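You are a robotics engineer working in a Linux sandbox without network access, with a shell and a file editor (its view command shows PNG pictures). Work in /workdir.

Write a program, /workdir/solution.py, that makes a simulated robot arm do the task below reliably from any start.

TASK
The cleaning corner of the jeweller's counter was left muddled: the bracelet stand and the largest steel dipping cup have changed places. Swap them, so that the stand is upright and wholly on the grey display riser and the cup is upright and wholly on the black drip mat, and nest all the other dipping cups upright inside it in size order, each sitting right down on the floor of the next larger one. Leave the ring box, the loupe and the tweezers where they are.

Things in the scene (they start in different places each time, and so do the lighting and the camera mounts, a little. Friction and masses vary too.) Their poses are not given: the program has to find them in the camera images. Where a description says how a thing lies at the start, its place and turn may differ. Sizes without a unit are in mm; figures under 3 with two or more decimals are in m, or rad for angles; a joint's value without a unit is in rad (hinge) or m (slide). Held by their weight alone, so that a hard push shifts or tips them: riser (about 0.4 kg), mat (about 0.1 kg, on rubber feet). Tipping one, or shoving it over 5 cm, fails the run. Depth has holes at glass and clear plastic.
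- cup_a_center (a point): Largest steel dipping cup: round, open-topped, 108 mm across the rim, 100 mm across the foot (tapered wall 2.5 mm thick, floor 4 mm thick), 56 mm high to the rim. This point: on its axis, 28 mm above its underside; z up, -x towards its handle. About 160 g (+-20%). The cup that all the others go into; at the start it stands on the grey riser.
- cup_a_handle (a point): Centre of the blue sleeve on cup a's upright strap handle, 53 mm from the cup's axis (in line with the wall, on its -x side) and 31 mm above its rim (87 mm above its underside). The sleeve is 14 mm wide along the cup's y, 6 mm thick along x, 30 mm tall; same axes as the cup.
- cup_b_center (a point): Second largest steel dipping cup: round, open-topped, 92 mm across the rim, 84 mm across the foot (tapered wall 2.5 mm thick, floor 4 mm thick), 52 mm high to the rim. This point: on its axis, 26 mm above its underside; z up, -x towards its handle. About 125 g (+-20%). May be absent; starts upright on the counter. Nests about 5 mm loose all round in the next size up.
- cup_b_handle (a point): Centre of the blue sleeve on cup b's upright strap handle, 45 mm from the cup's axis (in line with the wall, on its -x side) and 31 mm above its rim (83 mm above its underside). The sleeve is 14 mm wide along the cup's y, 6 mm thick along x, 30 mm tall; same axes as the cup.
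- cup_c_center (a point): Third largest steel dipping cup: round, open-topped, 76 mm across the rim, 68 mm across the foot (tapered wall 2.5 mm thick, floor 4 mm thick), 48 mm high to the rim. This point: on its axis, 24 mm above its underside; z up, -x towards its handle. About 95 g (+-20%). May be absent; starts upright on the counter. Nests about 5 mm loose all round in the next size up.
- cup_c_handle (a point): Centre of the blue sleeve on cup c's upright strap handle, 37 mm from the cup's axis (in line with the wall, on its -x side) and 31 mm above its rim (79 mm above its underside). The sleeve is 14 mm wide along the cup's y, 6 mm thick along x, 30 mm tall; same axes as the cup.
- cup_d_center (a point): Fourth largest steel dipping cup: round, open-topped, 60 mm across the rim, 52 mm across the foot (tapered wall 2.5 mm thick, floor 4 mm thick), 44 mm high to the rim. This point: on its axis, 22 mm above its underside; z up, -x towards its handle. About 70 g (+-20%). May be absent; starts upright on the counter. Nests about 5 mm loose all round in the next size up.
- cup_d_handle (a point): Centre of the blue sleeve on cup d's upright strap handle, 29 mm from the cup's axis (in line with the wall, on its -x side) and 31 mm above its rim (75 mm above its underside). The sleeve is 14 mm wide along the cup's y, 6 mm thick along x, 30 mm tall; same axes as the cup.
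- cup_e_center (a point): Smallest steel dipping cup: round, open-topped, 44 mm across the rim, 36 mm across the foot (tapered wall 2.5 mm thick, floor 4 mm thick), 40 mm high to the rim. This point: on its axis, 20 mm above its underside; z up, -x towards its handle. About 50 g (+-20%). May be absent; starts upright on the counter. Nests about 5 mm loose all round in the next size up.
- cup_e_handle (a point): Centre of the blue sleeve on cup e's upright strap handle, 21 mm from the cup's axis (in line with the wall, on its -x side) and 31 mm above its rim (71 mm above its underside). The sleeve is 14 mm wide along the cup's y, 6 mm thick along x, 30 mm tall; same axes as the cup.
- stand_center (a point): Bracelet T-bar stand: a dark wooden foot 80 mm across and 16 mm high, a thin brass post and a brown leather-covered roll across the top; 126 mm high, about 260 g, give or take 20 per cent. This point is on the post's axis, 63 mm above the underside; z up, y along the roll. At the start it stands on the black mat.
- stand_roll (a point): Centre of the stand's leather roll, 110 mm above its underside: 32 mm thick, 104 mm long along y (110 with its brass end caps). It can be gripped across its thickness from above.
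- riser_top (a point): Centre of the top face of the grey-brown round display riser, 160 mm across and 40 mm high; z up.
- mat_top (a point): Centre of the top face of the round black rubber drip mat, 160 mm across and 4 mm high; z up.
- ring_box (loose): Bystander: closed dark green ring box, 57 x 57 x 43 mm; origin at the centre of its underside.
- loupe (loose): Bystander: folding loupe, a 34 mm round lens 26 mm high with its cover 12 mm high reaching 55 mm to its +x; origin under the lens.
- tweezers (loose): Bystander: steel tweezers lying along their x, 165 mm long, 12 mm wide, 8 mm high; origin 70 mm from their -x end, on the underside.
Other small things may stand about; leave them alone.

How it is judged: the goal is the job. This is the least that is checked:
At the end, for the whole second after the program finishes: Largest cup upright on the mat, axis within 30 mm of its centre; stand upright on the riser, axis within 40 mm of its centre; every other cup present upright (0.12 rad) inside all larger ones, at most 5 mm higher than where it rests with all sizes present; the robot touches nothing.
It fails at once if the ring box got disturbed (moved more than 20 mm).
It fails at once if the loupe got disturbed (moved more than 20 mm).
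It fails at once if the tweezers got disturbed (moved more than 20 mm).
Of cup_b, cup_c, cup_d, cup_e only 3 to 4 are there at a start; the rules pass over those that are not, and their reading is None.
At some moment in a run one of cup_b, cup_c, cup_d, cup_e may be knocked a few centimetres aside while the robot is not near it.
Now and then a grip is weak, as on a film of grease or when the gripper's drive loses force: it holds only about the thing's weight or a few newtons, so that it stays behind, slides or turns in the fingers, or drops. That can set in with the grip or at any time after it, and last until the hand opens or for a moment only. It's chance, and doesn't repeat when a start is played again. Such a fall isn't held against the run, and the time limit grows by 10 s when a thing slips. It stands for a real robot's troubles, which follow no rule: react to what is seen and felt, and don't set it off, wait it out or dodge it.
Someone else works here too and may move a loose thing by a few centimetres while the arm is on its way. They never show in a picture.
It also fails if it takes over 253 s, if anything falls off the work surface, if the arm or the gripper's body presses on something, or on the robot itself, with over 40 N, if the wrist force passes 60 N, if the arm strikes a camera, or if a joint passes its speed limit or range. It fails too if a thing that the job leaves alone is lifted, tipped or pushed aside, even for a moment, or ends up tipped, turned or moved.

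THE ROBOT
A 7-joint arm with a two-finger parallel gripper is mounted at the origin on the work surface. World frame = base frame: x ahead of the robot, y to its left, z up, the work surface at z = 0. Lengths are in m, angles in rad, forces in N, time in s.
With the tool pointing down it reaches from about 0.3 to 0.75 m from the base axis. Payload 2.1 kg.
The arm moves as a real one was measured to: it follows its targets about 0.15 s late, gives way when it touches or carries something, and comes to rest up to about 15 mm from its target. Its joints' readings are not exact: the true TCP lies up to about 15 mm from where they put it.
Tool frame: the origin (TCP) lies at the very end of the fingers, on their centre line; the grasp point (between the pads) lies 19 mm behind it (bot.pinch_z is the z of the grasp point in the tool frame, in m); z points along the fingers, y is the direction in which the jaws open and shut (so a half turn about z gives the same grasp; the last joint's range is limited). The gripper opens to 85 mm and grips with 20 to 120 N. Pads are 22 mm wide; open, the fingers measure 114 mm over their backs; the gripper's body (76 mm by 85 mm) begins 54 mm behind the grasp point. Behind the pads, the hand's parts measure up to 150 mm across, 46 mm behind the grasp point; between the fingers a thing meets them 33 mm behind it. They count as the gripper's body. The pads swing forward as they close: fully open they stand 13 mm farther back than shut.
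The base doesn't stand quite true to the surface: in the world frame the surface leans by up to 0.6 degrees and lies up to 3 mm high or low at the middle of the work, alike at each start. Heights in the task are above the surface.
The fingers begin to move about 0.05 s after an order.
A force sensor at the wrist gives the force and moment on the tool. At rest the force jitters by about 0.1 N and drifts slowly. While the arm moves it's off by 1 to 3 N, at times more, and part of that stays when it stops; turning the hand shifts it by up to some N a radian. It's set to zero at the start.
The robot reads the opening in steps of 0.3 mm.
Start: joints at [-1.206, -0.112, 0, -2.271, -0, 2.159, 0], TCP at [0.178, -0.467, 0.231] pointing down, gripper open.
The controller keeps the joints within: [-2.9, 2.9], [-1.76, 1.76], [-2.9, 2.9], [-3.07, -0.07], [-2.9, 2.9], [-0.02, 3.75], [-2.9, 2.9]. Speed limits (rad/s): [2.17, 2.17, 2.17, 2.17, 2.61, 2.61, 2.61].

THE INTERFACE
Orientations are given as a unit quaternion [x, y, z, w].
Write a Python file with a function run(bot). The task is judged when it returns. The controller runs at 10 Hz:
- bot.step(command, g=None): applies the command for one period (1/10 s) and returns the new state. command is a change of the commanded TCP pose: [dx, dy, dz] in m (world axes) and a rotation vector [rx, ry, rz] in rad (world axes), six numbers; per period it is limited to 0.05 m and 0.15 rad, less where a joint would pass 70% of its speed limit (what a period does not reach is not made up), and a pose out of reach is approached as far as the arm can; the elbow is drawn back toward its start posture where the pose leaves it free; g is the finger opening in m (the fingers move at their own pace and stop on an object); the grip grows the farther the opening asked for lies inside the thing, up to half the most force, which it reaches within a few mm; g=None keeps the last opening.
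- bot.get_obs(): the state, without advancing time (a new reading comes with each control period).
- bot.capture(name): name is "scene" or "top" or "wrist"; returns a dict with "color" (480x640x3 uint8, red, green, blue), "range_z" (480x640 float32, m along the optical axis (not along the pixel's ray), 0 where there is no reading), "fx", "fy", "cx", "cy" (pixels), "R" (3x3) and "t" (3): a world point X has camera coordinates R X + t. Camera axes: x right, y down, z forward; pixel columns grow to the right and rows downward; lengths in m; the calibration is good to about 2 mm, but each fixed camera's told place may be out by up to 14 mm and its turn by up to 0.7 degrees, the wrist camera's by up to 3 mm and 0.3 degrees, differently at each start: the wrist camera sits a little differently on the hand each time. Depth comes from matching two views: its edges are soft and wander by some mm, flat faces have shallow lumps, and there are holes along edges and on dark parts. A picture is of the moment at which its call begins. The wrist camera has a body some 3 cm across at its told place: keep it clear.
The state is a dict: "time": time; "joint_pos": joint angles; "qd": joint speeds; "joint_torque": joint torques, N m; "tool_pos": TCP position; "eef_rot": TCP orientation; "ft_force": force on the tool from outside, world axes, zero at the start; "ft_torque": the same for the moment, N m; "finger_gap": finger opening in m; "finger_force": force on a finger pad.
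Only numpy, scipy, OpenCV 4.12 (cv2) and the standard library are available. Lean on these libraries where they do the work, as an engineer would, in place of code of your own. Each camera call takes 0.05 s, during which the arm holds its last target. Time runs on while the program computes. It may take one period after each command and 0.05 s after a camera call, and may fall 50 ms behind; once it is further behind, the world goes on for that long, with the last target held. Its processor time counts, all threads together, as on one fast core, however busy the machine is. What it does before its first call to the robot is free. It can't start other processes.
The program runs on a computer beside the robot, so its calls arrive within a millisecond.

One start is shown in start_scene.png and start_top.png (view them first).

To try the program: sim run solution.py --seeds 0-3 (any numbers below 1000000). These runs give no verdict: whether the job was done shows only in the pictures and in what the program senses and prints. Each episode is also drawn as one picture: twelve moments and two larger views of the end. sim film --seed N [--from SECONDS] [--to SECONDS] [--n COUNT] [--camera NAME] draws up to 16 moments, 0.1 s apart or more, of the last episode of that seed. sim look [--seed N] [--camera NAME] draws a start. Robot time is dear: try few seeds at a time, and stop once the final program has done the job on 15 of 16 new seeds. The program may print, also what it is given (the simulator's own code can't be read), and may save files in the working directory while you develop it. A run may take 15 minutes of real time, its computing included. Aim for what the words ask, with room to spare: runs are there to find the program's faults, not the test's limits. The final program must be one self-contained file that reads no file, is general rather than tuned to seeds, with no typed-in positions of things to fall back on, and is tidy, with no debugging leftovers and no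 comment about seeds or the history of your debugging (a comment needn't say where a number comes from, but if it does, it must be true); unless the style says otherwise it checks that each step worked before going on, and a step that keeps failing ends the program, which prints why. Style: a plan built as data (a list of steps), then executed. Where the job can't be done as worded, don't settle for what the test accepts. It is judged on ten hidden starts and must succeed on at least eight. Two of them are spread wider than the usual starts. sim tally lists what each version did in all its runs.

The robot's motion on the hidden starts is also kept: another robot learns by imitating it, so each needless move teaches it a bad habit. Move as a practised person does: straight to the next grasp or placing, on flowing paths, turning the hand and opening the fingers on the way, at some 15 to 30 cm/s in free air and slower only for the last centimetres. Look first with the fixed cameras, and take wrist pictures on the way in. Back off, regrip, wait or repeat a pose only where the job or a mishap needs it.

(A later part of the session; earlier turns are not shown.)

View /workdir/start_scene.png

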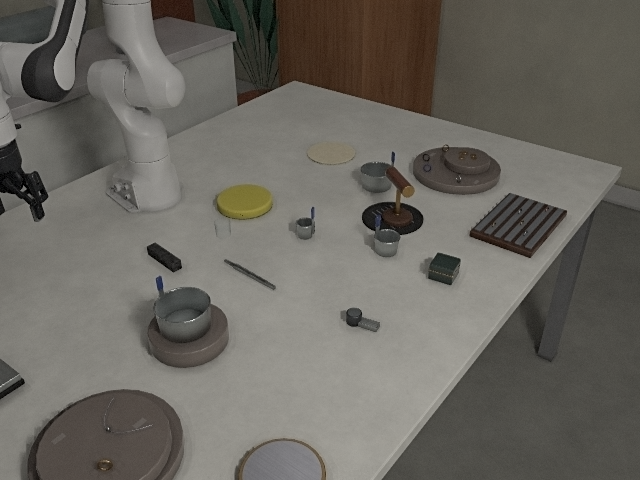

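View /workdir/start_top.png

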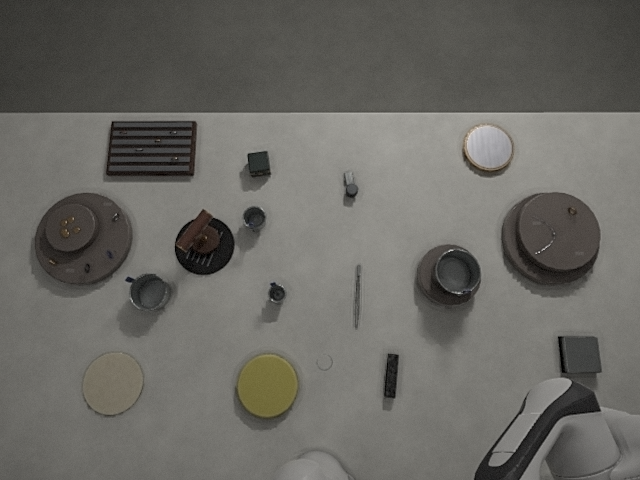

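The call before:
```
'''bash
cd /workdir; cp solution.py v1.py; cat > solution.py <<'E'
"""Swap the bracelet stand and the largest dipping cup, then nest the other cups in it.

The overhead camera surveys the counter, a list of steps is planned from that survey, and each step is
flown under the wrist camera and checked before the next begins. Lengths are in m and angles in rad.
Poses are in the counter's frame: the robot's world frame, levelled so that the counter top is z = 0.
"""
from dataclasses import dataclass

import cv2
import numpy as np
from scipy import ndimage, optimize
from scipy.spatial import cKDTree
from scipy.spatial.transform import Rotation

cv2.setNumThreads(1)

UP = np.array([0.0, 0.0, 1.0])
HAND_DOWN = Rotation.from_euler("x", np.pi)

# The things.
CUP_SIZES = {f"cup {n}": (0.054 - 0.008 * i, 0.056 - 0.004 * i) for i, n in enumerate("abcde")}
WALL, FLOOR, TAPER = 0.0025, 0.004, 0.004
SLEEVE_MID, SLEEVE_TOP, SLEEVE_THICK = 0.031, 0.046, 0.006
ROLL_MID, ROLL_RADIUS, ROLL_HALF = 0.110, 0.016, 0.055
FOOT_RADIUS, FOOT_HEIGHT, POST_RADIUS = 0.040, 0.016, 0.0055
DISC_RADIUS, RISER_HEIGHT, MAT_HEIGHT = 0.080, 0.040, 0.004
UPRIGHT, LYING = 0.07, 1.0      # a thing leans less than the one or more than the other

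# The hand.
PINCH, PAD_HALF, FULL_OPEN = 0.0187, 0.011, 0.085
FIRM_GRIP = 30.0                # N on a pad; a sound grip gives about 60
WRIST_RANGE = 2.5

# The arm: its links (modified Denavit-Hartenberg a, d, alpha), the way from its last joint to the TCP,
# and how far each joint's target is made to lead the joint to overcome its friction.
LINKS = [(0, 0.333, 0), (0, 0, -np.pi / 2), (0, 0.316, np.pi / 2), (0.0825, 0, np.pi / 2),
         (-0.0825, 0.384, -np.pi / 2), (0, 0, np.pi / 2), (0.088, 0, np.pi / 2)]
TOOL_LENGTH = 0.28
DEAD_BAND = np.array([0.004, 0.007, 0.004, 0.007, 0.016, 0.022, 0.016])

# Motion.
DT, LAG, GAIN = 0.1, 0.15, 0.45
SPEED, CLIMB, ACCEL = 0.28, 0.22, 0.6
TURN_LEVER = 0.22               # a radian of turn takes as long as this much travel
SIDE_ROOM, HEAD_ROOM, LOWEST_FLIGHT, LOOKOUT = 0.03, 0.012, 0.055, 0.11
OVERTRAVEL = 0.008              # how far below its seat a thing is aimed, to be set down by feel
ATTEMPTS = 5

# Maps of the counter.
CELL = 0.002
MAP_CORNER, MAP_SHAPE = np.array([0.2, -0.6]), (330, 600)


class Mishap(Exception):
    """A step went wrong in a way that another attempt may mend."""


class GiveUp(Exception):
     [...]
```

        self.color, depth = shot["color"][::stride, ::stride], shot["range_z"][::stride, ::stride]
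        self.valid = depth > 0
        self.hidden = np.zeros_like(self.valid)
        v, u = np.mgrid[:480:stride, :640:stride]
        self.in_camera = np.dstack([(u - shot["cx"]) / shot["fx"] * depth,
                                    (v - shot["cy"]) / shot["fy"] * depth, depth]).astype(np.float32)
        self.points = self.seen_from(rot, eye)

    def seen_from(self, rot, eye):
        return cv2.transform(self.in_camera, np.c_[rot.as_matrix(), eye])

    def level(self, pivot):
        """Turn the view about pivot and lower it until the counter is z = 0; returns turn and drop."""
        p = self.points[::4, ::4][self.valid[::4, ::4]].astype(float)
        p = p[(abs(p[:, 2]) < 0.045) & (span(p - pivot) < pivot[2] + 0.35)]
        design = np.c_[p[:, :2] - pivot[:2], np.ones(len(p))]
        plane = np.array([0, 0, np.median(p[:, 2]) if len(p) else 0])
        noise = 0.002 + 0.003 * self.eye[2] ** 2
        for gate in noise + np.array([0.016, 0.008, 0.003, 0.001, 0, 0]):
            flat = abs(p[:, 2] - design @ plane) < gate
            if flat.sum() < 300:
                return Rotation.identity(), 0.0
            plane = np.linalg.solve(design[flat].T @ design[flat], design[flat].T @ p[flat, 2])
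        turn, drop = righting([-plane[0], -plane[1], 1]), plane[2]
        self.rot, self.eye = turn * self.rot, pivot + turn.apply(self.eye - pivot) - drop * UP
        self.points = self.seen_from(self.rot, self.eye)
        return turn, drop

    def hide(self, mask):
        """Leave out these pixels and the soft depth edge round them."""
        self.hidden |= cv2.dilate((mask & self.valid).astype(np.uint8), np.ones((5, 5), np.uint8)) > 0
        self.valid &= ~self.hidden

    def near(self, centre, radius, low=0.005, high=0.25):
        """The points in an upright cylinder."""
        z = self.points[..., 2]
        p = self.points[self.valid & (z > low) & (z < high)]
        return p[span(p - centre) < radius].astype(float)

    def sample(self, image, points, outside=0):
        """What an image of this view shows at a 2-D array of points."""
        p, shot, scale = (points - self.eye) @ self.rot.as_matrix(), self.shot, image.shape[1] / 640
        uv = scale * (p[..., :2] / p[..., 2:] * [shot["fx"], shot["fy"]] + [shot["cx"], shot["cy"]])
        return cv2.remap(image.astype(np.float32), uv.astype(np.float32), None, cv2.INTER_LINEAR,
                         borderValue=outside)


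def fixed_view(bot, name):
    shot = bot.capture(name)
    view = View(shot, Rotation.from_matrix(shot["R"].T), -shot["R"].T @ shot["t"], 1)
    view.level(view.eye)
    return view


class Grid:
    """A patch of the counter cut into cells."""

    def __init__(self, corner, shape):
        self.corner, self.shape = corner, shape
        self.xy = corner + CELL * (np.moveaxis(np.indices(shape), 0, -1) + 0.5)

    @classmethod
    def around(cls, centre, half):
        n = int(half / CELL)
        return cls(centre[:2] - n * CELL, (2 * n, 2 * n))

    def at_height(self, z):
        return np.dstack([self.xy, np.full(self.shape, z)])

    def cells(self, points):
        return np.floor((points[:, :2] - self.corner) / CELL).astype(int)

    def heights(self, view, low, high):
        """How far the highest point seen in each cell is above low, cut off at high."""
        p = view.points[view.valid & (view.points[..., 2] > low)]
        cells = self.cells(p)
        inside = ((cells >= 0) & (cells < self.shape)).all(1)
        top = np.zeros(self.shape, np.float32)
        np.maximum.at(top, tuple(cells[inside].T), (np.minimum(p[inside, 2], high) - low).astype(np.float32))
        return cv2.morphologyEx(top, cv2.MORPH_CLOSE, np.ones((3, 3), np.uint8))

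    def best(self, score):
        cell = np.unravel_index(score.argmax(), self.shape)
        return self.xy[cell].copy(), score[cell]


def radii(half):
    n = int(half / CELL)
    return CELL * np.hypot(*np.mgrid[-n:n + 1, -n:n + 1])


def smear(image, kernel):
    return cv2.filter2D(image, -1, kernel.astype(np.float32), borderType=cv2.BORDER_CONSTANT)


def thinned(points, most=500):
    return points[::len(points) // most + 1]


def rim_match(heights, cups):
    """Correlation of a height map with the rims of these cups set one inside another."""
    rho = radii(cups[0].radius + 0.014)
    window = rho < cups[0].radius + 0.014
    rims = np.max([np.exp(-0.5 * ((rho - c.radius + WALL) / 0.005) ** 2) for c in cups], 0)
    rims = (rims - rims[window].mean()) * window
    mean = window / window.sum()
    variance = np.maximum(smear(heights ** 2, mean) - smear(heights, mean) ** 2, 0.005 ** 2)
    return smear(heights, rims / np.linalg.norm(rims)) / np.sqrt(variance * window.sum())


def find_disc(view, centre, reach):
    """Centre of the riser's or the mat's top face, at the height of centre and within reach of it, or None."""
    z = view.points[..., 2]
    if centre[2] > RISER_HEIGHT / 2:
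        face = view.valid & (abs(z - RISER_HEIGHT) < 0.008)
        beside = view.valid & (z < RISER_HEIGHT - 0.012)
    else:
        grey = view.color.mean(2)
        counter = np.median(grey[view.valid & (abs(z) < 0.003)])
        low = ~view.hidden & (~view.valid | (z < 0.012))
        face, beside = low & (grey < 0.45 * counter), low & (grey > 0.55 * counter)
    grid = Grid.around(centre, reach + DISC_RADIUS + 0.02)
    votes = view.sample(face.astype(np.float32) - beside, grid.at_height(centre[2]))
    rho = radii(DISC_RADIUS + 0.015)
    edge = np.sign(DISC_RADIUS - rho) * (abs(rho - DISC_RADIUS) < 0.015)
    xy, match = grid.best(np.where(span(grid.xy - centre[:2]) < reach, smear(votes, edge / abs(edge).sum()), -1))
    ring = heading(np.linspace(0, 2 * np.pi, 36, endpoint=False))
    inner, outer = (votes[tuple(grid.cells(xy + (DISC_RADIUS + d) * ring).T)] for d in (-0.006, 0.006))
    if match < 0.25 or np.mean((inner > 0.5) & (outer < -0.5)) < 0.35:
        return None
    return np.r_[xy, centre[2]]


def find_stand(view, centre, reach):
    """Underside and yaw of the stand upright at about the height of centre and within reach of it, or None."""
    grid = Grid.around(centre, reach + ROLL_HALF + 0.02)
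    level = centre[2] + ROLL_MID
    heights = grid.heights(view, level - 0.01, level + 0.1)
    labels, _ = ndimage.label((heights > 0.005) & (heights < 0.04))
    sizes = np.bincount(labels.ravel())[1:]
    for blob in np.flatnonzero(sizes > 300):
        xy = grid.xy[labels == blob + 1]
        middle, along = xy.mean(0), np.linalg.eigh(np.cov(xy.T))[1][:, 1]
        ends = np.percentile((xy - middle) @ along, [1, 99])
        length = ends[1] - ends[0]
        beyond = np.c_[middle + np.outer(ends + [-0.008, 0.008], along), [level + 0.008] * 2]
        shown = view.sample(view.hidden, beyond[None], outside=1)[0] == 0
        shortest = 0.095 if shown.all() else 0.055
        if shown.any() and shortest < length < 0.13 and 0.02 < len(xy) * CELL ** 2 / length < 0.045:
            shift = np.mean((ends + [ROLL_HALF, -ROLL_HALF])[shown])
            return fit_roll(view, np.r_[middle + shift * along, centre[2]], bearing(along))
    return None


def fit_roll(view, pos, yaw):
    """Refine an upright stand's underside and yaw on the curved face of its roll; None if it is not there."""
    p = thinned(view.near(pos, ROLL_HALF - 0.008, pos[2] + ROLL_MID, pos[2] + ROLL_MID + 0.03)) - pos
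    if len(p) < 40:
        return None

    def error(x):
        return np.hypot(p[:, :2] @ heading(x[0] + np.pi / 2) - x[1], p[:, 2] - ROLL_MID - x[2]) - ROLL_RADIUS

    fit = optimize.least_squares(error, [yaw, 0, 0], loss="cauchy", f_scale=0.002, x_scale=[0.03, 0.001, 0.001])
    yaw, aside, rise = fit.x
    if np.mean(abs(fit.fun) < 0.003 + 0.004 * view.eye[2]) < 0.6:
        return None
    return pos + [*(aside * heading(yaw + np.pi / 2)), rise], yaw


def find_cups(view, cups, reach, cover):
    """How far these upright cups, one inside another, are from where they are believed to be.

    None unless the view bears that out over the share cover of the way round.
    """
    outer, shift = cups[0], np.zeros(2)
    if reach:
        grid = Grid.around(outer.pos, reach + outer.radius + 0.016)
        distance = span(grid.xy - outer.pos[:2])
        score = rim_match(grid.heights(view, outer.pos[2] + 0.006, outer.pos[2] + outer.height), cups)
        shift = grid.best(np.where(distance < reach, score - 0.5 * distance, -1))[0] - outer.pos[:2]
    p = thinned(view.near(outer.pos + [*shift, 0], outer.radius + 0.005, cups[-1].pos[2] + 0.012,
                          outer.pos[2] + outer.height - 0.003))
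    if len(p) < 40:
        return None

    def error(xy):
        origins = [c.pos + [*xy, 0] for c in cups]
        errors = np.array([c.wall_error(p - o, view.eye - o) for c, o in zip(cups, origins)])
        return np.take_along_axis(errors, abs(errors).argmin(0)[None], 0)[0]

    fit = optimize.least_squares(error, shift, loss="cauchy", f_scale=0.001, x_scale=0.001, max_nfev=12)
    shift, agree = np.r_[fit.x, 0], abs(fit.fun) < 0.002
    sectors = np.histogram(bearing(p[agree] - outer.pos - shift), 24, (-np.pi, np.pi))[0]
    return shift if agree.mean() > 0.45 and np.mean(sectors > 1) >= cover else None


def find_handle(view, cup, shift=0.0):
    """How far round its axis a cup's sleeve is from where it is believed to be, or None."""
    q = cup.local(view.near(cup.pos + shift, 0.12) - shift)
    q = q[(abs(span(q) - cup.arm - 0.001) < 0.006) & (abs(q[:, 2] - cup.height - 0.035) < 0.016)]
    if len(q) < 8:
        return None
    angles = bearing(thinned(q))
    close = abs(wrap(angles[:, None] - angles)) * cup.arm < 0.012
    densest = close.sum(1).argmax()
    low, high = np.percentile(wrap(angles[close[densest]] - angles[densest]), [4, 96])
    return angles[densest] + (low + high) / 2 if (high - low) * cup.arm > 0.007 else None


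def find_floor(view, cup):
    """Height of a cup's underside and its axis, from the floor seen inside it, or None."""
    p = thinned(view.near(cup.pos, cup.radius - 0.010, cup.pos[2] - 0.02, cup.pos[2] + cup.height)) - cup.pos
    if len(p) < 20:
        return None
    design = np.c_[p[:, :2], np.ones(len(p))]
    plane = optimize.least_squares(lambda w: design @ w - p[:, 2], [0, 0, np.percentile(p[:, 2], 30)],
                                   loss="cauchy", f_scale=0.0007, x_scale=[0.02, 0.02, 0.001]).x
    return cup.pos[2] + plane[2] - FLOOR, np.r_[-plane[:2], 1]


def fit_pose(thing, points, eye, pos, rot, pivot, free=range(6)):
    """Move a thing's pose onto points by the free ones of three shifts and three turns about pivot.

    Returns the new pos and rot, and the shares of the points that agree with the old pose and the new.
    """
    free, matrix = list(free), rot.as_matrix()
    both = np.vstack([points, eye])

    def moved(x):
        change = np.zeros(6)
        change[free] = x
        turn = cv2.Rodrigues(change[3:])[0]
        return pivot + turn @ (pos - pivot) + change[:3], turn @ matrix

    def error(x):
        origin, axes = moved(x)
        q = (both - origin) @ axes
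        return thing.surface_error(q[:-1], q[-1])

    x = np.zeros(len(free))
    before = np.mean(abs(error(x)) < 0.002)
    for scale in (0.005, 0.001):
        x = optimize.least_squares(error, x, loss="cauchy", f_scale=scale, max_nfev=9,
                                   x_scale=np.repeat([0.005, 0.15], 3)[free]).x
    origin, axes = moved(x)
    return origin, Rotation.from_matrix(axes), before, np.mean(abs(error(x)) < 0.002)


def find_fallen(view, thing, strays):
    """Pose of a thing lying any way among stray points, or None."""
    if len(strays) < 100:
        return None
    grid = Grid.around(thing.pos, abs(strays - thing.pos)[:, :2].max() + 0.01)
    cells, seen = tuple(grid.cells(strays).T), np.zeros(grid.shape, np.uint8)
    seen[cells] = 1
    labels = ndimage.label(cv2.dilate(seen, np.ones((3, 3), np.uint8)))[0][cells]
    sizes = np.bincount(labels)
    heaps = [strays[labels == i] for i in np.flatnonzero(sizes > 100)]
    best, found = 0.5, None
    for heap in sorted(heaps, key=lambda h: span(h.mean(0) - thing.pos))[:4]:
        p = thinned(heap, 300)
        for guess in thing.guesses(p):
            pos, rot, _, share = fit_pose(thing, p, view.eye, *guess, p.mean(0))
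            if share > best and shown_share(view, thing, pos, rot) > 0.8:
                best, found = share, (pos, rot)
    return found


def shown_share(view, thing, pos, rot):
    """The share of a thing's surface, were it at this pose, that the view does not look straight through."""
    lattice = np.mgrid[-0.056:0.057:0.004, -0.056:0.057:0.004, 0:0.127:0.004].reshape(3, -1).T
    surface = pos + rot.apply(lattice[abs(thing.surface_error(lattice, -UP)) < 0.001])
    depth = ndimage.minimum_filter(view.in_camera[..., 2], 3)
    behind = view.sample(depth, surface[None])[0] - view.rot.inv().apply(surface - view.eye)[:, 2]
    return np.mean((behind < 0.005) & (surface[:, 2] > -0.003))


# ---------------------------------------------------------------- the survey


def survey_cup(view, heights, grid, name, base):
    """The named cup standing at height base in the overhead view, or None."""
    cup = Cup(name)
    rise = np.clip(heights - base, 0, 0.04)
    rho = radii(cup.radius)
    rim, middle = abs(rho - cup.radius + WALL) < 0.003, rho < max(cup.radius - 0.018, 0.005)
    rim_height = smear(rise, rim / rim.sum())
    hollow = (rim_height > 0.016) & (rim_height > smear(rise, middle / middle.sum()) + 0.003)
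    xy, match = grid.best(rim_match(rise, [cup]) * hollow)
    if match < 0.52:
        return None
    angles = np.linspace(-np.pi, np.pi, 72, endpoint=False)
    sleeve = np.array([[[*(xy + cup.arm * heading(a)), base + cup.height + z]
                        for z in np.linspace(0.02, SLEEVE_TOP, 6)] for a in angles])
    color = view.color.astype(np.float32)
    blue = view.sample((color[..., 2] - color[..., :2].mean(2)) / (color.mean(2) + 20), sleeve).mean(1)
    tall = view.sample(np.where(view.valid, view.points[..., 2], base + cup.height), sleeve).mean(1)
    score = ndimage.gaussian_filter1d(blue + 4 * tall, 0.003 / cup.arm / (angles[1] - angles[0]), mode="wrap")
    cup.stand_at(np.r_[xy, base], angles[score.argmax()])
    return cup


def occupied(view, grid, heights):
    """Cells with anything but bare counter in them: by height, by outline, by tint or by missing depth."""
    color = cv2.GaussianBlur(view.color.astype(np.float32), (0, 0), 1.0) + 5
    shade = np.log(color.mean(2))
    outline = np.hypot(cv2.Sobel(shade, -1, 1, 0), cv2.Sobel(shade, -1, 0, 1)) / 8 > 0.035
    tint = color / color.mean(2, keepdims=True)
    bare = view.valid & (abs(view.points[..., 2]) < 0.004)
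    tinted = abs(tint - np.median(tint[bare], 0)).max(2) > 0.06
    clear = cv2.blur((~view.valid).astype(np.float32), (7, 7)) > 0.09
    off = view.valid & (view.points[..., 2] < -0.03)
    marks = view.sample(outline | tinted | clear | off, grid.at_height(0.0), outside=1) > 0.3
    return marks | (cv2.blur(heights, (5, 5)) > 0.010)


class Counter:
    """What stands where, from the overhead view and kept up to date from the wrist."""

    def __init__(self, view):
        grid = Grid(MAP_CORNER, MAP_SHAPE)
        heights = grid.heights(view, 0.0, 0.3)
        found = [survey_cup(view, heights, grid, name, RISER_HEIGHT * (name == "cup a")) for name in CUP_SIZES]
        self.cups, self.nest, self.stand = [cup for cup in found if cup], [], Stand("stand")
        if found[0] is None:
            raise GiveUp("the largest cup is not to be seen on the riser")
        if len(self.cups) < 4:
            raise GiveUp("fewer than three of the smaller cups are to be seen")
        stand = find_stand(view, np.r_[grid.xy.mean((0, 1)), MAT_HEIGHT], 0.5)
        if stand is None:
            raise GiveUp("the stand is not to be seen")
        self.stand.stand_at(np.r_[stand[0][:2], MAT_HEIGHT], stand[1])
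        self.riser = Place("riser", find_disc(view, self.cups[0].pos, 0.06), 0.025)
        self.mat = Place("mat", find_disc(view, self.stand.pos, 0.06), 0.02)
        if self.riser.pos is None or self.mat.pos is None:
            raise GiveUp("the riser or the mat is not to be seen")
        self.clutter = self.clutter_columns(grid, heights)
        room = ndimage.distance_transform_edt(np.pad(~occupied(view, grid, heights), 1))[1:-1, 1:-1]
        spots, room = grid.xy[::4, ::4], CELL * room[::4, ::4]
        usable = (room > 0.03) & (abs(span(spots) - 0.54) < 0.17)
        self.spots, self.room = spots[usable], room[usable]

    def clutter_columns(self, grid, heights):
        """Columns over all that is no part of the job; the arm is left out."""
        rest = cv2.medianBlur(heights, 3)
        rest[cv2.dilate((heights > 0.2).astype(np.uint8), np.ones((25, 25), np.uint8)) > 0] = 0
        for thing in self.things():
            rest[span(grid.xy - thing.pos[:2]) < thing.radius + 0.025] = 0
        rest[span(grid.xy - self.riser.pos[:2]) < DISC_RADIUS + 0.01] = 0
        tops, xy = ndimage.maximum_filter(rest, 10)[5::10, 5::10], grid.xy[5::10, 5::10]
        tall = tops > 0.018
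        return np.c_[xy[tall], np.full(tall.sum(), 7 * CELL), tops[tall]]

    def things(self):
        return [self.stand, *self.cups]

    def columns(self, but=None):
        """Upright cylinders (x, y, radius, top) over everything that the hand must clear."""
        rows = [c for thing in self.things() if thing is not but for c in thing.columns()]
        return np.vstack([rows, (*self.riser.pos[:2], DISC_RADIUS, RISER_HEIGHT), self.clutter])

    def strays(self, view, thing, reach):
        """The points seen round where a thing was that belong to nothing else known."""
        p = view.near(thing.pos, reach, 0.007)
        p = p[(span(p - self.riser.pos) > DISC_RADIUS + 0.008) | (p[:, 2] > RISER_HEIGHT + 0.003)]
        for other in self.things():
            if other is not thing:
                q = other.local(p)
                p = p[abs(other.surface_error(q, other.local(view.eye))) > 0.0035]
        return p

    def note_obstacles(self, view, centre):
        """Take from the free spots the room that this view shows to be taken round centre."""
        raised = (view.valid & (view.points[..., 2] > 0.004) & (view.points[..., 2] < LOOKOUT)).astype(np.uint8)
        p = view.points[cv2.erode(raised, np.ones((2, 2), np.uint8)) > 0]
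        p = p[(span(p - centre) < 0.15) & (p[:, 2] < 0.06)]
        if len(p):
            self.room = np.minimum(self.room, cKDTree(thinned(p, 2000)[:, :2]).query(self.spots)[0])

    def room_for(self, thing):
        """The gap that a thing would have all round it on each free spot."""
        gaps = [span(self.spots - other.pos[:2]) - other.radius for other in self.things() if other is not thing]
        return np.min([self.room, *gaps], 0) - thing.radius

    def free_spot(self, thing, cost):
        """The bare spot for a thing that costs least, given a cost for each, with room to spare if it can."""
        room = self.room_for(thing)
        cost = cost + 12 * np.maximum(0.045 - room, 0)
        if not (room > 0.018).any():
            raise GiveUp(f"there is no free spot to set the {thing.name} down on")
        return Place("a free spot", np.r_[self.spots[np.where(room > 0.018, cost, np.inf).argmin()], 0.0], np.inf)

    def spot_near(self, thing, pos):
        """A free spot near pos, out of the way of the hand at the stand and at the mat."""
        crowded = sum(np.maximum(0.19 - span(self.spots - other.pos[:2]), 0)
                      for other in (self.stand, self.mat, self.riser) if other is not thing)
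        return self.free_spot(thing, span(self.spots - pos[:2]) + 2 * crowded)

    def parking_spot(self):
        """A free spot for the stand on its way to the riser, clear of the cups and of the large cup's way."""
        xy, mat, riser = self.spots, self.mat.pos[:2], self.riser.pos[:2]
        cups = np.min([span(xy - cup.pos[:2]) - cup.radius for cup in self.cups], 0)
        return self.free_spot(self.stand, span(xy - mat) + span(xy - riser) + 4 * np.maximum(0.11 - cups, 0)
                              + 1.5 * np.maximum(0.11 - segment_distance(xy, mat, riser), 0)
                              + 30 * np.maximum(0.19 - span(xy - mat), 0))


# ---------------------------------------------------------------- the arm


def jacobian(joints, tcp):
    rot, origin, columns = np.eye(3), np.zeros(3), []
    for (a, d, alpha), angle in zip(LINKS, joints):
        origin = origin + rot @ [a, -d * np.sin(alpha), d * np.cos(alpha)]
        rot = rot @ Rotation.from_euler("XZ", [alpha, angle]).as_matrix()
        columns.append(np.r_[np.cross(rot[:, 2], tcp - origin), rot[:, 2]])
    return np.transpose(columns)


def braking(distance, most):
    """Speed from which the hand comes smoothly to rest in distance."""
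    knee = 0.10
    return min(most, np.sqrt(1.1 * max(distance, 0) + knee ** 2) - knee)


class Arm:
    """Leads the hand along a reference pose and corrects for its sag and stiction."""

    def __init__(self, bot):
        self.bot, self.obs = bot, bot.get_obs()
        self.tilt, self.drop, self.mount = Rotation.identity(), 0.0, np.zeros(3)
        self.ref = np.r_[self.pos(), 0, 0, bearing(self.rot().apply([1, 0, 0]))]
        self.velocity, self.gap = np.zeros(6), FULL_OPEN
        self.trail, self.forces = [(self.obs["time"], self.ref)], [self.obs["ft_force"]]
        self.corrections, self.lead = np.zeros((2, 6)), np.zeros(7)

    def pos(self):
        return self.obs["tool_pos"] - self.drop * UP

    def rot(self):
        return self.tilt * Rotation.from_quat(self.obs["eef_rot"])

    def push(self):
        """The force on the hand, less what it has read of late."""
        return self.forces[-1] - np.median(self.forces, 0)

    def look(self):
        """A wrist view, with its points and eye in the tool frame; each one levels the arm's readings anew."""
        self.obs = self.bot.get_obs()
        shot = self.bot.capture("wrist")
        to_tool = Rotation.from_quat(self.obs["eef_rot"]).inv()
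        rot = to_tool * Rotation.from_matrix(shot["R"].T)
        eye = to_tool.apply(-shot["R"].T @ shot["t"] - self.obs["tool_pos"]) + self.mount
        view = View(shot, self.rot() * rot, self.pos() + self.rot().apply(eye), 2)
        turn, drop = view.level(self.pos())
        self.tilt, self.drop = turn * self.tilt, self.drop + drop
        return view, view.seen_from(rot, eye), eye

    def calibrate(self):
        """Find where the wrist camera really sits from the inner faces and front edges of the open pads."""
        view, in_tool, _ = self.look()
        offsets = []
        for side in (1, -1):
            p = in_tool[view.valid] * [1, side, 1]
            p = p[(abs(p - [0, 0.046, -0.035]) < [0.018, 0.01, 0.01]).all(1)]
            face = np.median(p[abs(p[:, 0]) < 0.006, 1])
            front = np.median(p[abs(p[:, 1] - face - 0.004) < 0.002, 0])
            offsets.append([-PAD_HALF - front, -side * face, 0])
        self.mount = np.clip(np.nan_to_num(np.mean(offsets, 0)), -0.004, 0.004)

    def error(self):
        """How far the hand is from where it should be by now."""
        times, poses = zip(*self.trail)
        due = np.array([np.interp(self.obs["time"] - LAG, times, c) for c in np.transpose(poses)])
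        return np.r_[due[:3] - self.pos(), (attitude(due) * self.rot().inv()).as_rotvec()]

    def friction_lead(self, change):
        """What to add to a change of pose to carry the joints that reverse through their dead bands."""
        jac = jacobian(self.obs["joint_pos"], self.obs["tool_pos"])
        turns = np.linalg.pinv(jac) @ change
        lead = np.clip(self.lead + DEAD_BAND * turns / 0.003, -DEAD_BAND, DEAD_BAND)
        extra, self.lead = jac @ (lead - self.lead), lead
        return extra

    def send(self, command):
        self.obs = self.bot.step(command, self.gap)
        self.forces = self.forces[-11:] + [self.obs["ft_force"]]

    def move(self, velocity, gain=GAIN):
        """One control period, with the reference's velocity eased toward the one given."""
        easing = velocity - self.velocity
        for part, scale in (([0, 1, 3, 4, 5], [1, 1] + [TURN_LEVER] * 3), ([2], [1])):
            size, wanted, now = (np.linalg.norm(v[part] * scale) for v in (easing, velocity, self.velocity))
            easing[part] *= min(1, ACCEL * DT * (2 if wanted < now else 1) / max(size, 1e-9))
        self.velocity = self.velocity + easing
        ref = self.ref + DT * self.velocity
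        change = np.r_[ref[:3] - self.ref[:3], (attitude(ref) * attitude(self.ref).inv()).as_rotvec()]
        pending = self.corrections[0] + (LAG / DT - 1) * self.corrections[1]
        limit = np.repeat([0.004, 0.02], 3)
        correction = np.clip(gain * (self.error() - pending), -limit, limit)
        self.corrections = np.array([correction, self.corrections[0]])
        self.send(change + self.friction_lead(change) + correction)
        self.trail = self.trail[-6:] + [(self.obs["time"] - 0.999 * DT, self.ref), (self.obs["time"], ref)]
        self.ref = ref

    def halt(self):
        while self.velocity.any():
            self.move(np.zeros(6))

    def give_way(self):
        """Stop, and take back the part of a descent that the hand has not made."""
        lift = max(self.pos()[2] - self.ref[2], 0) * np.eye(6)[2]
        self.send(lift)
        self.ref = self.ref + lift
        self.velocity, self.corrections = np.zeros(6), np.zeros((2, 6))
        self.trail = [(self.obs["time"], self.ref)]

    def set_fingers(self, gap):
        """Open or shut the hand on the spot, until the fingers get there or are stopped."""
        self.gap, self.velocity = gap, np.zeros(6)
        for i in range(12):
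            before = self.obs["finger_gap"]
            self.move(np.zeros(6), gain=0)
            if abs(self.obs["finger_gap"] - gap) < 0.002 or (i and abs(self.obs["finger_gap"] - before) < 0.0007):
                break

    def slide(self, pose, speed, early=0.001):
        """Go straight toward pose without turning; returns early of it, with the hand still moving."""
        while (distance := np.linalg.norm(pose[:3] - self.ref[:3])) > early:
            self.move(np.r_[(pose[:3] - self.ref[:3]) / distance * braking(distance, speed), 0, 0, 0])
            self.mind_bumps()

    def mind_bumps(self):
        if np.linalg.norm(self.push()) > 12 or np.linalg.norm(self.forces[-1]) > 25:
            self.give_way()
            raise Mishap("the hand met something")


# ---------------------------------------------------------------- choosing the hand's turn


def within_reach(pose, margin=0.0):
    """Whether the last joint can give this yaw, and the arm can get its wrist there."""
    wrist = backed_off(pose, TOOL_LENGTH)[:3] - LINKS[0][1] * UP
    return (abs(pose[5] - bearing(pose)) < WRIST_RANGE - 0.6 * span(pose[3:]) + margin
            and 0.28 < np.linalg.norm(wrist) < 0.8)


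def grip_yaws(pose):
    """The hand yaws that give the same grip as pose and that the last joint can reach."""
    yaws = wrap(pose[5], np.pi) + np.pi * np.arange(-1, 2)
    return yaws[abs(yaws - bearing(pose)) < WRIST_RANGE - 0.6 * span(pose[3:])]


def placing_yaws(centre):
    return bearing(centre) + np.arange(-2.3, 2.31, 0.1)


def handle_crowding(cup, bearings, other, other_bearing):
    """How far a nested cup's handle intrudes into the room that the fingers need on cup's handle."""
    p = other.arm * heading(other_bearing - bearings)
    radial, sideways = np.maximum(abs(p[..., 0] - cup.arm) - 0.026, 0), np.maximum(abs(p[..., 1]) - PAD_HALF, 0)
    return np.maximum(0.019 - np.hypot(radial, sideways), 0)


def cup_placing_yaw(hold, yaw, centre, nest, later):
    """Hand yaw for setting the held cup down.

    A beam search over this and the later cups keeps every handle clear of the fingers with the least turning.
    """
    yaws = placing_yaws(centre)
    beam = [(0.0, yaw, None, [(cup, cup.yaw) for cup in nest])]
    choices = [(hold.thing, [(yaw, hold.twist())])]
    choices += [(cup, [(y, cup.yaw - y) for y in grip_yaws(cup.grip().pose)]) for cup in later if cup.lean < LYING]
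    for cup, grips in choices:
        grown = []
        for cost, last, first, placed in beam:
            for grip, twist in grips:
                costs = cost + abs(grip - last) + abs(yaws - grip) + 0.2 * (yaws - grip) ** 2
                for other in placed:
                    costs = costs + 400 * handle_crowding(cup, yaws + twist, *other)
                grown += [(costs[i], yaws[i], yaws[i] if first is None else first, placed + [(cup, yaws[i] + twist)])
                          for i in np.argsort(costs)[:24:2]]
        beam = sorted(grown, key=lambda entry: entry[0])[:24]
    return beam[0][2]


def stand_placing_yaw(hold, yaw, centre, later):
    """Hand yaw for setting the stand down with its roll clear of the hand's place at the later cups."""
    yaws = placing_yaws(centre)
    yaws = np.r_[np.clip(yaw, yaws[0], yaws[-1]), yaws]
    costs = abs(yaws - yaw)
    for cup in later:
        hand = cup.handle()[:2] + np.linspace(-0.035, 0.035, 3)[:, None] * heading(cup.yaw)
        for i, end in enumerate(ROLL_HALF * heading(yaws + hold.twist())):
            room = segment_distance(hand, centre[:2] - end, centre[:2] + end).min() - ROLL_RADIUS - 0.04
            costs[i] += 60 * max(0.045 - room, 0)
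    return yaws[costs.argmin()]


# ---------------------------------------------------------------- the work


class Worker:
    """Carries out steps: pick, place, check, and mend what went wrong."""

    def __init__(self, bot, counter):
        self.arm, self.counter, self.hold = Arm(bot), counter, None
        self.arm.calibrate()

    def say(self, text):
        print(f"{self.arm.obs['time']:5.1f} s  {text}")

    # Looking.

    def look(self):
        """A wrist view without the hand and what it holds; on the way it notes how the held thing sits."""
        view, in_tool, eye = self.arm.look()
        x, y, z = np.moveaxis(in_tool, -1, 0)
        beyond_pad = abs(y) - self.arm.obs["finger_gap"] / 2
        view.hide(((abs(x) < 0.018) & (beyond_pad > -0.003) & (beyond_pad < 0.025) & (z < 0.002)) | (z < -0.042))
        if hold := self.hold:
            close = view.valid & (z < 0.15) & (abs(x) < 0.11) & (abs(y) < 0.13)
            p = in_tool[close].astype(float)
            self.watch_hold(p, eye)
            close[close] = hold.thing.envelops(hold.rot.inv().apply(p - hold.pos), 0.006)
            view.hide(close)
        return view

    def watch_hold(self, points, eye):
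        """The pads leave a thing free only to slide and turn between their faces."""
        hold = self.hold
        room = 0.004 if self.arm.ref[2] < self.flight_floor(self.arm.ref[None])[0] else 0.015
        p = thinned(points[hold.thing.envelops(hold.rot.inv().apply(points - hold.pos), room)], 350)
        if len(p) < 80:
            return
        pos, rot, before, after = fit_pose(hold.thing, p, eye, hold.pos, hold.rot, -PINCH * UP, free=(0, 2, 4))
        if after > max(0.45, before + 0.04):
            hold.askew |= np.linalg.norm(pos - hold.pos) > 0.02 or (rot * hold.rot.inv()).magnitude() > 0.25
            hold.pos, hold.rot = pos, rot

    def sight(self, view, thing, reach=0.1):
        """Bring a thing's pose up to date; False if the view does not show it well."""
        if thing.lean > UPRIGHT:
            p = self.counter.strays(view, thing, 0.16)
            p = thinned(p[thing.envelops(thing.local(p), 0.01)], 350)
            if len(p) > 80:
                pos, rot, before, after = fit_pose(thing, p, view.eye, thing.pos, thing.rot, p.mean(0), range(3))
                if after > max(0.5, before):
                    thing.pos = pos
            return True
        if isinstance(thing, Stand):
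            found = find_stand(view, thing.pos, reach)
            if found:
                thing.stand_at(*found)
            return found is not None
        shift = find_cups(view, [thing], reach, cover=0.5)
        turn = None if shift is None else find_handle(view, thing, shift)
        if turn is not None:
            thing.stand_at(thing.pos + shift, thing.yaw + turn)
        return turn is not None

    def sight_target(self, view, step):
        """Bring the place of a step's target up to date; False if the view does not show it well."""
        counter, target = self.counter, step.target
        if isinstance(target, Cup):
            shift = find_cups(view, counter.nest, 0.06, cover=0.3)
            if shift is not None:
                for cup in counter.nest:
                    cup.pos = cup.pos + shift
            return shift is not None
        if target in (counter.mat, counter.riser):
            pos = find_disc(view, target.pos, 0.07)
            if pos is not None:
                target.pos = pos
            return pos is not None
        counter.note_obstacles(view, target.pos)
        if counter.room_for(step.thing)[span(counter.spots - target.pos[:2]).argmin()] < 0.018:
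            target.pos = counter.spot_near(step.thing, target.pos).pos
        return True

    def inspect(self, view, thing):
        """Measure a thing that should be upright about where it is believed to be; False if it is not there."""
        if isinstance(thing, Stand):
            found = fit_roll(view, thing.pos, thing.yaw)
            if found:
                thing.stand_at(*found)
            return found is not None
        shift = find_cups(view, [thing], 0, cover=0.3)
        if shift is None:
            return False
        thing.pos = thing.pos + shift
        floor = find_floor(view, thing)
        if floor:
            thing.pos[2] = floor[0]
        return floor is not None and span(floor[1]) < UPRIGHT

    def search(self, view, step):
        """Find a step's thing anew, standing on any level or fallen; False if this view does not show it."""
        thing, last = step.thing, step.thing.pos.copy()
        if self.counter.nest:
            self.sight_target(view, Step(thing, self.counter.nest[-1]))
        for base in (0.0, step.seat()[2], RISER_HEIGHT):
            thing.stand_at(np.r_[last[:2], base], 0.0)
            if self.sight(view, thing, 0.14) and self.inspect(view, thing):
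                return True
        thing.pos = last
        found = find_fallen(view, thing, self.counter.strays(view, thing, 0.3))
        if found is None:
            return False
        thing.pos, thing.rot = found
        if isinstance(thing, Cup):
            turn = find_handle(view, thing)
            if turn is None and thing.lean < LYING:
                return False
            thing.rot = thing.rot * spin(turn or 0.0)
        if thing.lean < UPRIGHT:
            thing.stand_at(thing.pos, thing.yaw)
        return True

    def locate(self, step):
        """Look for a lost thing from here, and then from better and higher places."""
        arm, last = self.arm, step.thing.pos.copy()
        for aside, height in ((None, 0), (0.05, 0.21), (0.10, 0.3), (-0.03, 0.33)):
            if aside is not None:
                xy = last[:2] + aside * heading(arm.ref[5])
                pose = np.r_[xy * np.clip(span(xy), 0.35, 0.72) / span(xy), height, 0, 0, arm.ref[5]]
                self.fly(lambda: pose, lambda _: np.linalg.norm(pose - arm.ref) < 0.005)
            step.thing.pos = last.copy()
            if self.search(self.look(), step):
                return
        raise GiveUp(f"the {step.thing.name} is nowhere to be seen")

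    # Flying.

    def flight_floor(self, poses, but=None, lowest=LOWEST_FLIGHT, side_room=SIDE_ROOM):
        """The least height of the TCP at each pose at which the hand and its load clear what stands below."""
        rots, hold = attitude(poses), self.hold
        parts = [([0, s * (self.arm.gap / 2 + 0.005), -0.008], 0.015, 0.008) for s in (1, -1)]
        parts += [([0, s * 0.035, -0.085], 0.04, 0.04) for s in (1, -1)] + [([-0.07, -0.018, -0.144], 0.025, 0.025)]
        if hold:
            axis, thing = hold.rot.apply(UP), hold.thing
            parts += [(hold.pos + h * axis, thing.radius, thing.radius * span(rots.apply(axis)))
                      for h in (0, thing.height)]
        columns = self.counter.columns(hold.thing if hold else but)
        columns = columns[(columns[:, 3] + HEAD_ROOM > lowest)
                          & (segment_distance(columns[:, :2], poses[0, :2], poses[-1, :2]) < 0.35)]
        floors = []
        for centre, radius, depth in parts:
            offset = rots.apply(centre)
            over = span((poses[:, :3] + offset)[:, None, :2] - columns[:, :2]) < radius + columns[:, 2] + side_room
            floors.append(np.max(over * (columns[:, 3] + HEAD_ROOM), 1, initial=lowest) + depth - offset[:, 2])
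        return np.max(floors, 0)

    def is_clear(self, pose, thing):
        """Whether the hand can be at this pose without touching anything but thing."""
        floor = self.flight_floor(pose[None], but=thing, lowest=-0.02, side_room=0.005)[0]
        return within_reach(pose) and floor < pose[2] + 0.015

    def steer(self, goal, sighted, descent):
        """Velocity along an arch that clears everything and comes down on goal from straight above."""
        ref = self.arm.ref
        way = (goal - ref) * [1, 1, 0, 1, 1, 1]
        length = max(span(way), TURN_LEVER * np.linalg.norm(way[3:]), 1e-9)
        landing = sighted and length < 0.015
        shares = np.linspace(0, 1, int(length / 0.01) + 2)
        floor = self.flight_floor(ref + shares[:, None] * way)
        blocked = floor > ref[2]
        free = length if landing or not blocked.any() else shares[max(blocked.argmax() - 1, 0)] * length
        velocity = way / length * braking(free, SPEED)
        lookout = goal[2] + (min(LOOKOUT, 0.04 + length) if sighted else LOOKOUT)
        height = max(floor.max() + min(0.025, 0.005 + 0.5 * length), lookout)
        if landing:
            height = min(np.interp(length, [0.005, 0.015], [goal[2], height]), max(ref[2], goal[2]))
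            if ref[2] < floor[0] + 0.02:
                descent *= np.interp(span(self.arm.error()), [0.005, 0.010], [1, 0.1])
        rise = height - ref[2]
        velocity[2] = braking(rise, CLIMB) if rise > 0 else -braking(-rise, descent)
        return velocity

    def fly(self, goal, arrived, sight=None, descent=lambda above: CLIMB, abort=lambda: False):
        """Fly to goal(), kept true by sight(view) on the way in, until arrived(goal); False if aborted."""
        arm, since_look, misses, sighted = self.arm, 0, 0, sight is None
        for _ in range(150):
            self.mind_hold()
            pose = goal()
            if sighted and arrived(pose):
                return True
            if abort():
                return False
            arm.move(self.steer(pose, sighted, descent(arm.ref[2] - pose[2])))
            arm.mind_bumps()
            since_look += 1
            close = sight is not None and span(pose - arm.ref) < 0.18
            due = since_look >= 3 if close else self.hold is not None and since_look >= 8
            if due and (arm.ref[2] - pose[2] > 0.028 or not sighted):
                since_look = 0
                view = self.look()
                if close and sight(view):
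                    sighted = True
                elif not sighted and np.linalg.norm(arm.velocity) < 0.03:
                    misses += 1
                    if misses > 1:
                        raise Mishap("the wrist camera does not show what it should")
        raise Mishap("the hand did not get to its goal")

    def withdraw(self):
        """Draw the open fingers back from what they let go; the hand is still moving when this returns."""
        self.arm.slide(backed_off(self.arm.ref, 0.07 + 0.04 * span(self.arm.ref[3:])), CLIMB, early=0.03)

    # Holding.

    def mind_hold(self):
        if self.hold and self.arm.obs["finger_gap"] < 0.55 * self.hold.grip.width:
            raise Mishap(f"the {self.let_go().name} slipped out of the fingers")

    def insecure(self):
        return self.arm.obs["finger_force"] < FIRM_GRIP or self.hold.askew

    def let_go(self):
        """Open the fingers, noting where the held thing is."""
        arm, hold, self.hold = self.arm, self.hold, None
        hold.thing.pos, hold.thing.rot = arm.pos() + arm.rot().apply(hold.pos), arm.rot() * hold.rot
        arm.gap = hold.grip.release_gap
        arm.halt()
        arm.set_fingers(hold.grip.release_gap)
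        return hold.thing

    def pick(self, thing):
        arm, grip = self.arm, thing.grip()
        yaw = min(grip_yaws(grip.pose), key=lambda y: abs(y - arm.ref[5]))
        standoff = 0.05 if thing.lean > UPRIGHT else 0.0
        in_nest = any(span(thing.pos - cup.pos) < cup.radius for cup in self.counter.nest)
        if thing.lean > LYING and not self.is_clear(np.r_[grip.pose[:5], yaw], thing):
            raise GiveUp(f"the {thing.name} has fallen over where the hand cannot get at it")

        def goal():
            nonlocal grip, yaw
            grip = thing.grip()
            yaw += wrap(grip.pose[5] - yaw, np.pi)
            if abs(yaw - bearing(grip.pose)) > WRIST_RANGE + 0.2:
                yaw = min(grip_yaws(grip.pose), key=lambda y: abs(y - yaw))
            if arm.pos()[2] > self.flight_floor(arm.ref[None], side_room=0)[0] - HEAD_ROOM:
                arm.gap = grip.release_gap if in_nest else grip.approach_gap
            grip.pose[5] = yaw
            return backed_off(grip.pose, standoff)

        def arrived(pose):
            miss = pose[:3] - arm.pos()
            return span(miss) < 0.0028 and abs(miss[2]) < 0.003 and abs(pose[5] - arm.ref[5]) < 0.02

        self.fly(goal, arrived, lambda view: self.sight(view, thing))
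        if standoff:
            arm.slide(grip.pose, 0.06)
        arm.set_fingers(0.0)
        if abs(arm.obs["finger_gap"] - grip.width) > 0.005:
            found = arm.obs["finger_gap"]
            arm.set_fingers(grip.release_gap)
            raise Mishap(f"the fingers shut to {1000 * found:.0f} mm on the {thing.name}")
        to_tool = attitude(grip.pose).inv()
        slack = to_tool.apply(grip.pose[:3] - arm.pos()) * [1, 0, 1]
        self.hold = Hold(thing, grip, to_tool.apply(thing.pos - grip.pose[:3]) + slack, to_tool * thing.rot, thing.pos)

    def set_down(self, step, yaw, abort=lambda: False, look=True):
        """Carry the held thing to a step's seat and let it go once it is felt to stand; False if aborted."""
        arm, hold = self.arm, self.hold

        def landed(pose):
            above, push = arm.pos()[2] - pose[2] - OVERTRAVEL, arm.push()[2]
            if span(pose - arm.ref) > 0.015 or arm.velocity[2] > 0:
                return False
            if above > 0.008 and push > 7:
                arm.give_way()
                if look and not self.insecure():
                    raise Mishap(f"the {step.thing.name} caught on something {1000 * above:.0f} mm above its seat")
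                return True
            if above < 0.008 and (push > 2.5 or arm.ref[2] < pose[2] + 0.002):
                arm.give_way()
                return True
            return False

        if not self.fly(lambda: hold.hand_pose(step.seat() - OVERTRAVEL * UP, yaw), landed,
                        (lambda view: self.sight_target(view, step)) if look else None,
                        lambda above: np.interp(above, [0.012, 0.04, 0.09], [0.025, 0.09, 0.16]), abort):
            return False
        thing = self.let_go()
        thing.stand_at(np.r_[thing.pos[:2], step.seat()[2]], thing.yaw)
        return True

    def place(self, step, later):
        """Take the held thing to its target, but bring it down to safety for as long as the grip fails."""
        arm, hold, counter, thing = self.arm, self.hold, self.counter, step.thing
        if isinstance(thing, Cup):
            yaw = cup_placing_yaw(hold, arm.ref[5], step.seat(), counter.nest, later)
        else:
            yaw = stand_placing_yaw(hold, arm.ref[5], step.seat(), later if step.target is counter.riser else [])

        def under_way():
            return arm.pos() + arm.rot().apply(hold.pos) + 0.2 * arm.velocity[:3]

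        def failing():
            return hold.askew or (self.insecure() and span(under_way() - step.seat()) > 0.06)

        while not self.set_down(step, yaw, abort=failing):
            refuge = counter.spot_near(thing, under_way())
            if span(hold.origin - under_way()) < span(refuge.pos - under_way()):
                refuge.pos = hold.origin
            if self.set_down(Step(thing, refuge), arm.ref[5], abort=lambda: not self.insecure(), look=False):
                raise Mishap(f"the grip on the {thing.name} was failing, so it was set down")

    def stand_up(self, thing):
        """Pick a lying thing up and set it upright on a free spot."""
        self.say(f"standing the {thing.name} up")
        self.pick(thing)
        step = Step(thing, self.counter.spot_near(thing, thing.pos))
        yaws = sorted(placing_yaws(step.seat()), key=lambda y: abs(y - self.arm.ref[5]))
        yaw = next((y for y in yaws if self.is_clear(self.hold.hand_pose(step.seat(), y), thing)), None)
        if yaw is None:
            raise GiveUp(f"there is no room for the hand to stand the {thing.name} up")
        self.set_down(step, yaw)
        self.withdraw()

    # Steps.

    def carry_out(self, step, later, lost=False):
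        thing = step.thing
        for _ in range(ATTEMPTS):
            try:
                if lost and not self.hold:
                    self.locate(step)
                    if isinstance(step.target, Place) and step.target.tolerance == np.inf:
                        lost = False
                    elif not step.fault():
                        break
                if not self.hold and thing.lean > LYING:
                    self.stand_up(thing)
                if not self.hold:
                    self.pick(thing)
                self.place(step, later)
                self.withdraw()
                if not self.inspect(self.look(), thing):
                    raise Mishap(f"the {thing.name} does not stand where it was let go")
                if fault := step.fault():
                    raise Mishap(fault)
                break
            except Mishap as mishap:
                self.say(f"{step}: {mishap}")
                self.arm.halt()
                lost = True
        else:
            raise GiveUp(f"{step} failed {ATTEMPTS} times")
        if isinstance(thing, Cup):
            self.counter.nest.append(thing)
        self.say(f"{step}: done")

    def finish(self, stand_step):
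        """Come to rest above the work, and see that the stand and the nest are still in their places."""
        arm, counter = self.arm, self.counter
        arm.slide(arm.ref + 0.05 * np.eye(6)[2], CLIMB, early=0.003)
        arm.halt()
        view = self.look()
        if not self.sight_target(view, Step(counter.cups[-1], counter.cups[-1])):
            raise GiveUp("the nested cups are not to be seen")
        self.sight_target(view, Step(counter.cups[0], counter.mat))
        if fault := Step(counter.cups[0], counter.mat).fault():
            raise GiveUp(fault)
        for name in ("top", "scene"):
            view = fixed_view(arm.bot, name)
            stand, riser = find_stand(view, counter.riser.pos, 0.06), find_disc(view, counter.riser.pos, 0.06)
            if stand and riser is not None and span(stand[0] - riser) < counter.riser.tolerance:
                return
        self.carry_out(stand_step, [], lost=True)
        arm.halt()


def make_plan(counter):
    """The stand steps aside, the large cup takes the mat, the stand takes the riser, the cups are nested."""
    cups = counter.cups
    swap = [Step(counter.stand, counter.parking_spot()), Step(cups[0], counter.mat),
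            Step(counter.stand, counter.riser)]
    return swap + [Step(inner, outer) for outer, inner in zip(cups, cups[1:])]


def run(bot):
    try:
        counter = Counter(fixed_view(bot, "top"))
        plan = make_plan(counter)
        print("plan:", "; ".join(map(str, plan)))
        worker = Worker(bot, counter)
        for i, step in enumerate(plan):
            worker.carry_out(step, [s.thing for s in plan[i + 1:] if isinstance(s.thing, Cup)])
        worker.finish(next(step for step in plan if step.target is counter.riser))
        worker.say("all in place")
    except (GiveUp, Mishap) as reason:
        print("stopped:", reason)
E
python3 - <<'E'
s=open('harness.txt').read()
s=s.replace("w.hold.axis.copy()","w.hold.rot.apply(UP),w.hold.rot").replace("t.pos.copy(),t.yaw)","t.pos.copy(),t.rot)")
open('harness.txt','w').write(s)
s=open('lg.py').read()
s=s.replace("h[2][:2]*57.3","h[2][:2]*57.3")
open('lg.py','w').write(s)
E
mkdir -p old; mv data/r_* old/; ./dev.sh 10-11 > out.txt; cat out.txt
```

```text
seed 10: ran (53.7 s, 0.5 s of it while the program computed)
  peaks (forces smoothed over 0.04 s; joint_speed as a share of its limit): {'wrist_N': 5.77, 'joint_speed': 0.52}; upsets: ['cup_d knocked at 15.1 s']
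  printed:
    plan: stand to a free spot; cup a to mat; stand to riser; cup b to cup a; cup d to cup b; cup e to cup d
      8.8 s  stand to a free spot: done
     17.6 s  cup a to mat: done
     24.3 s  stand to riser: done
     33.9 s  cup b to cup a: done
     41.9 s  cup d to cup b: done
     51.4 s  cup e to cup d: done
     52.2 s  all in place
    data/r_220619057
seed 11: ran (57.47 s, 0.37 s of it while the program computed)
  peaks (forces smoothed over 0.04 s; joint_speed as a share of its limit): {'wrist_N': 11.74, 'joint_speed': 0.64}; upsets: ['cup_d knocked at 21.6 s']
  printed:
    plan: stand to a free spot; cup a to mat; stand to riser; cup b to cup a; cup c to cup b; cup d to cup c; cup e to cup d
      8.3 s  stand to a free spot: done
     18.0 s  cup a to mat: done
     25.2 s  stand to riser: done
     32.8 s  cup b to cup a: done
     40.0 s  cup c to cup b: done
     47.6 s  cup d to cup c: done
     55.3 s  cup e to cup d: done
     56.1 s  all in place
    data/r_220658216
seed 10 drawn, picture: /workdir/pics/film_30_10.png
seed 11 drawn, picture: /workdir/pics/film_30_11.png
2 run
```

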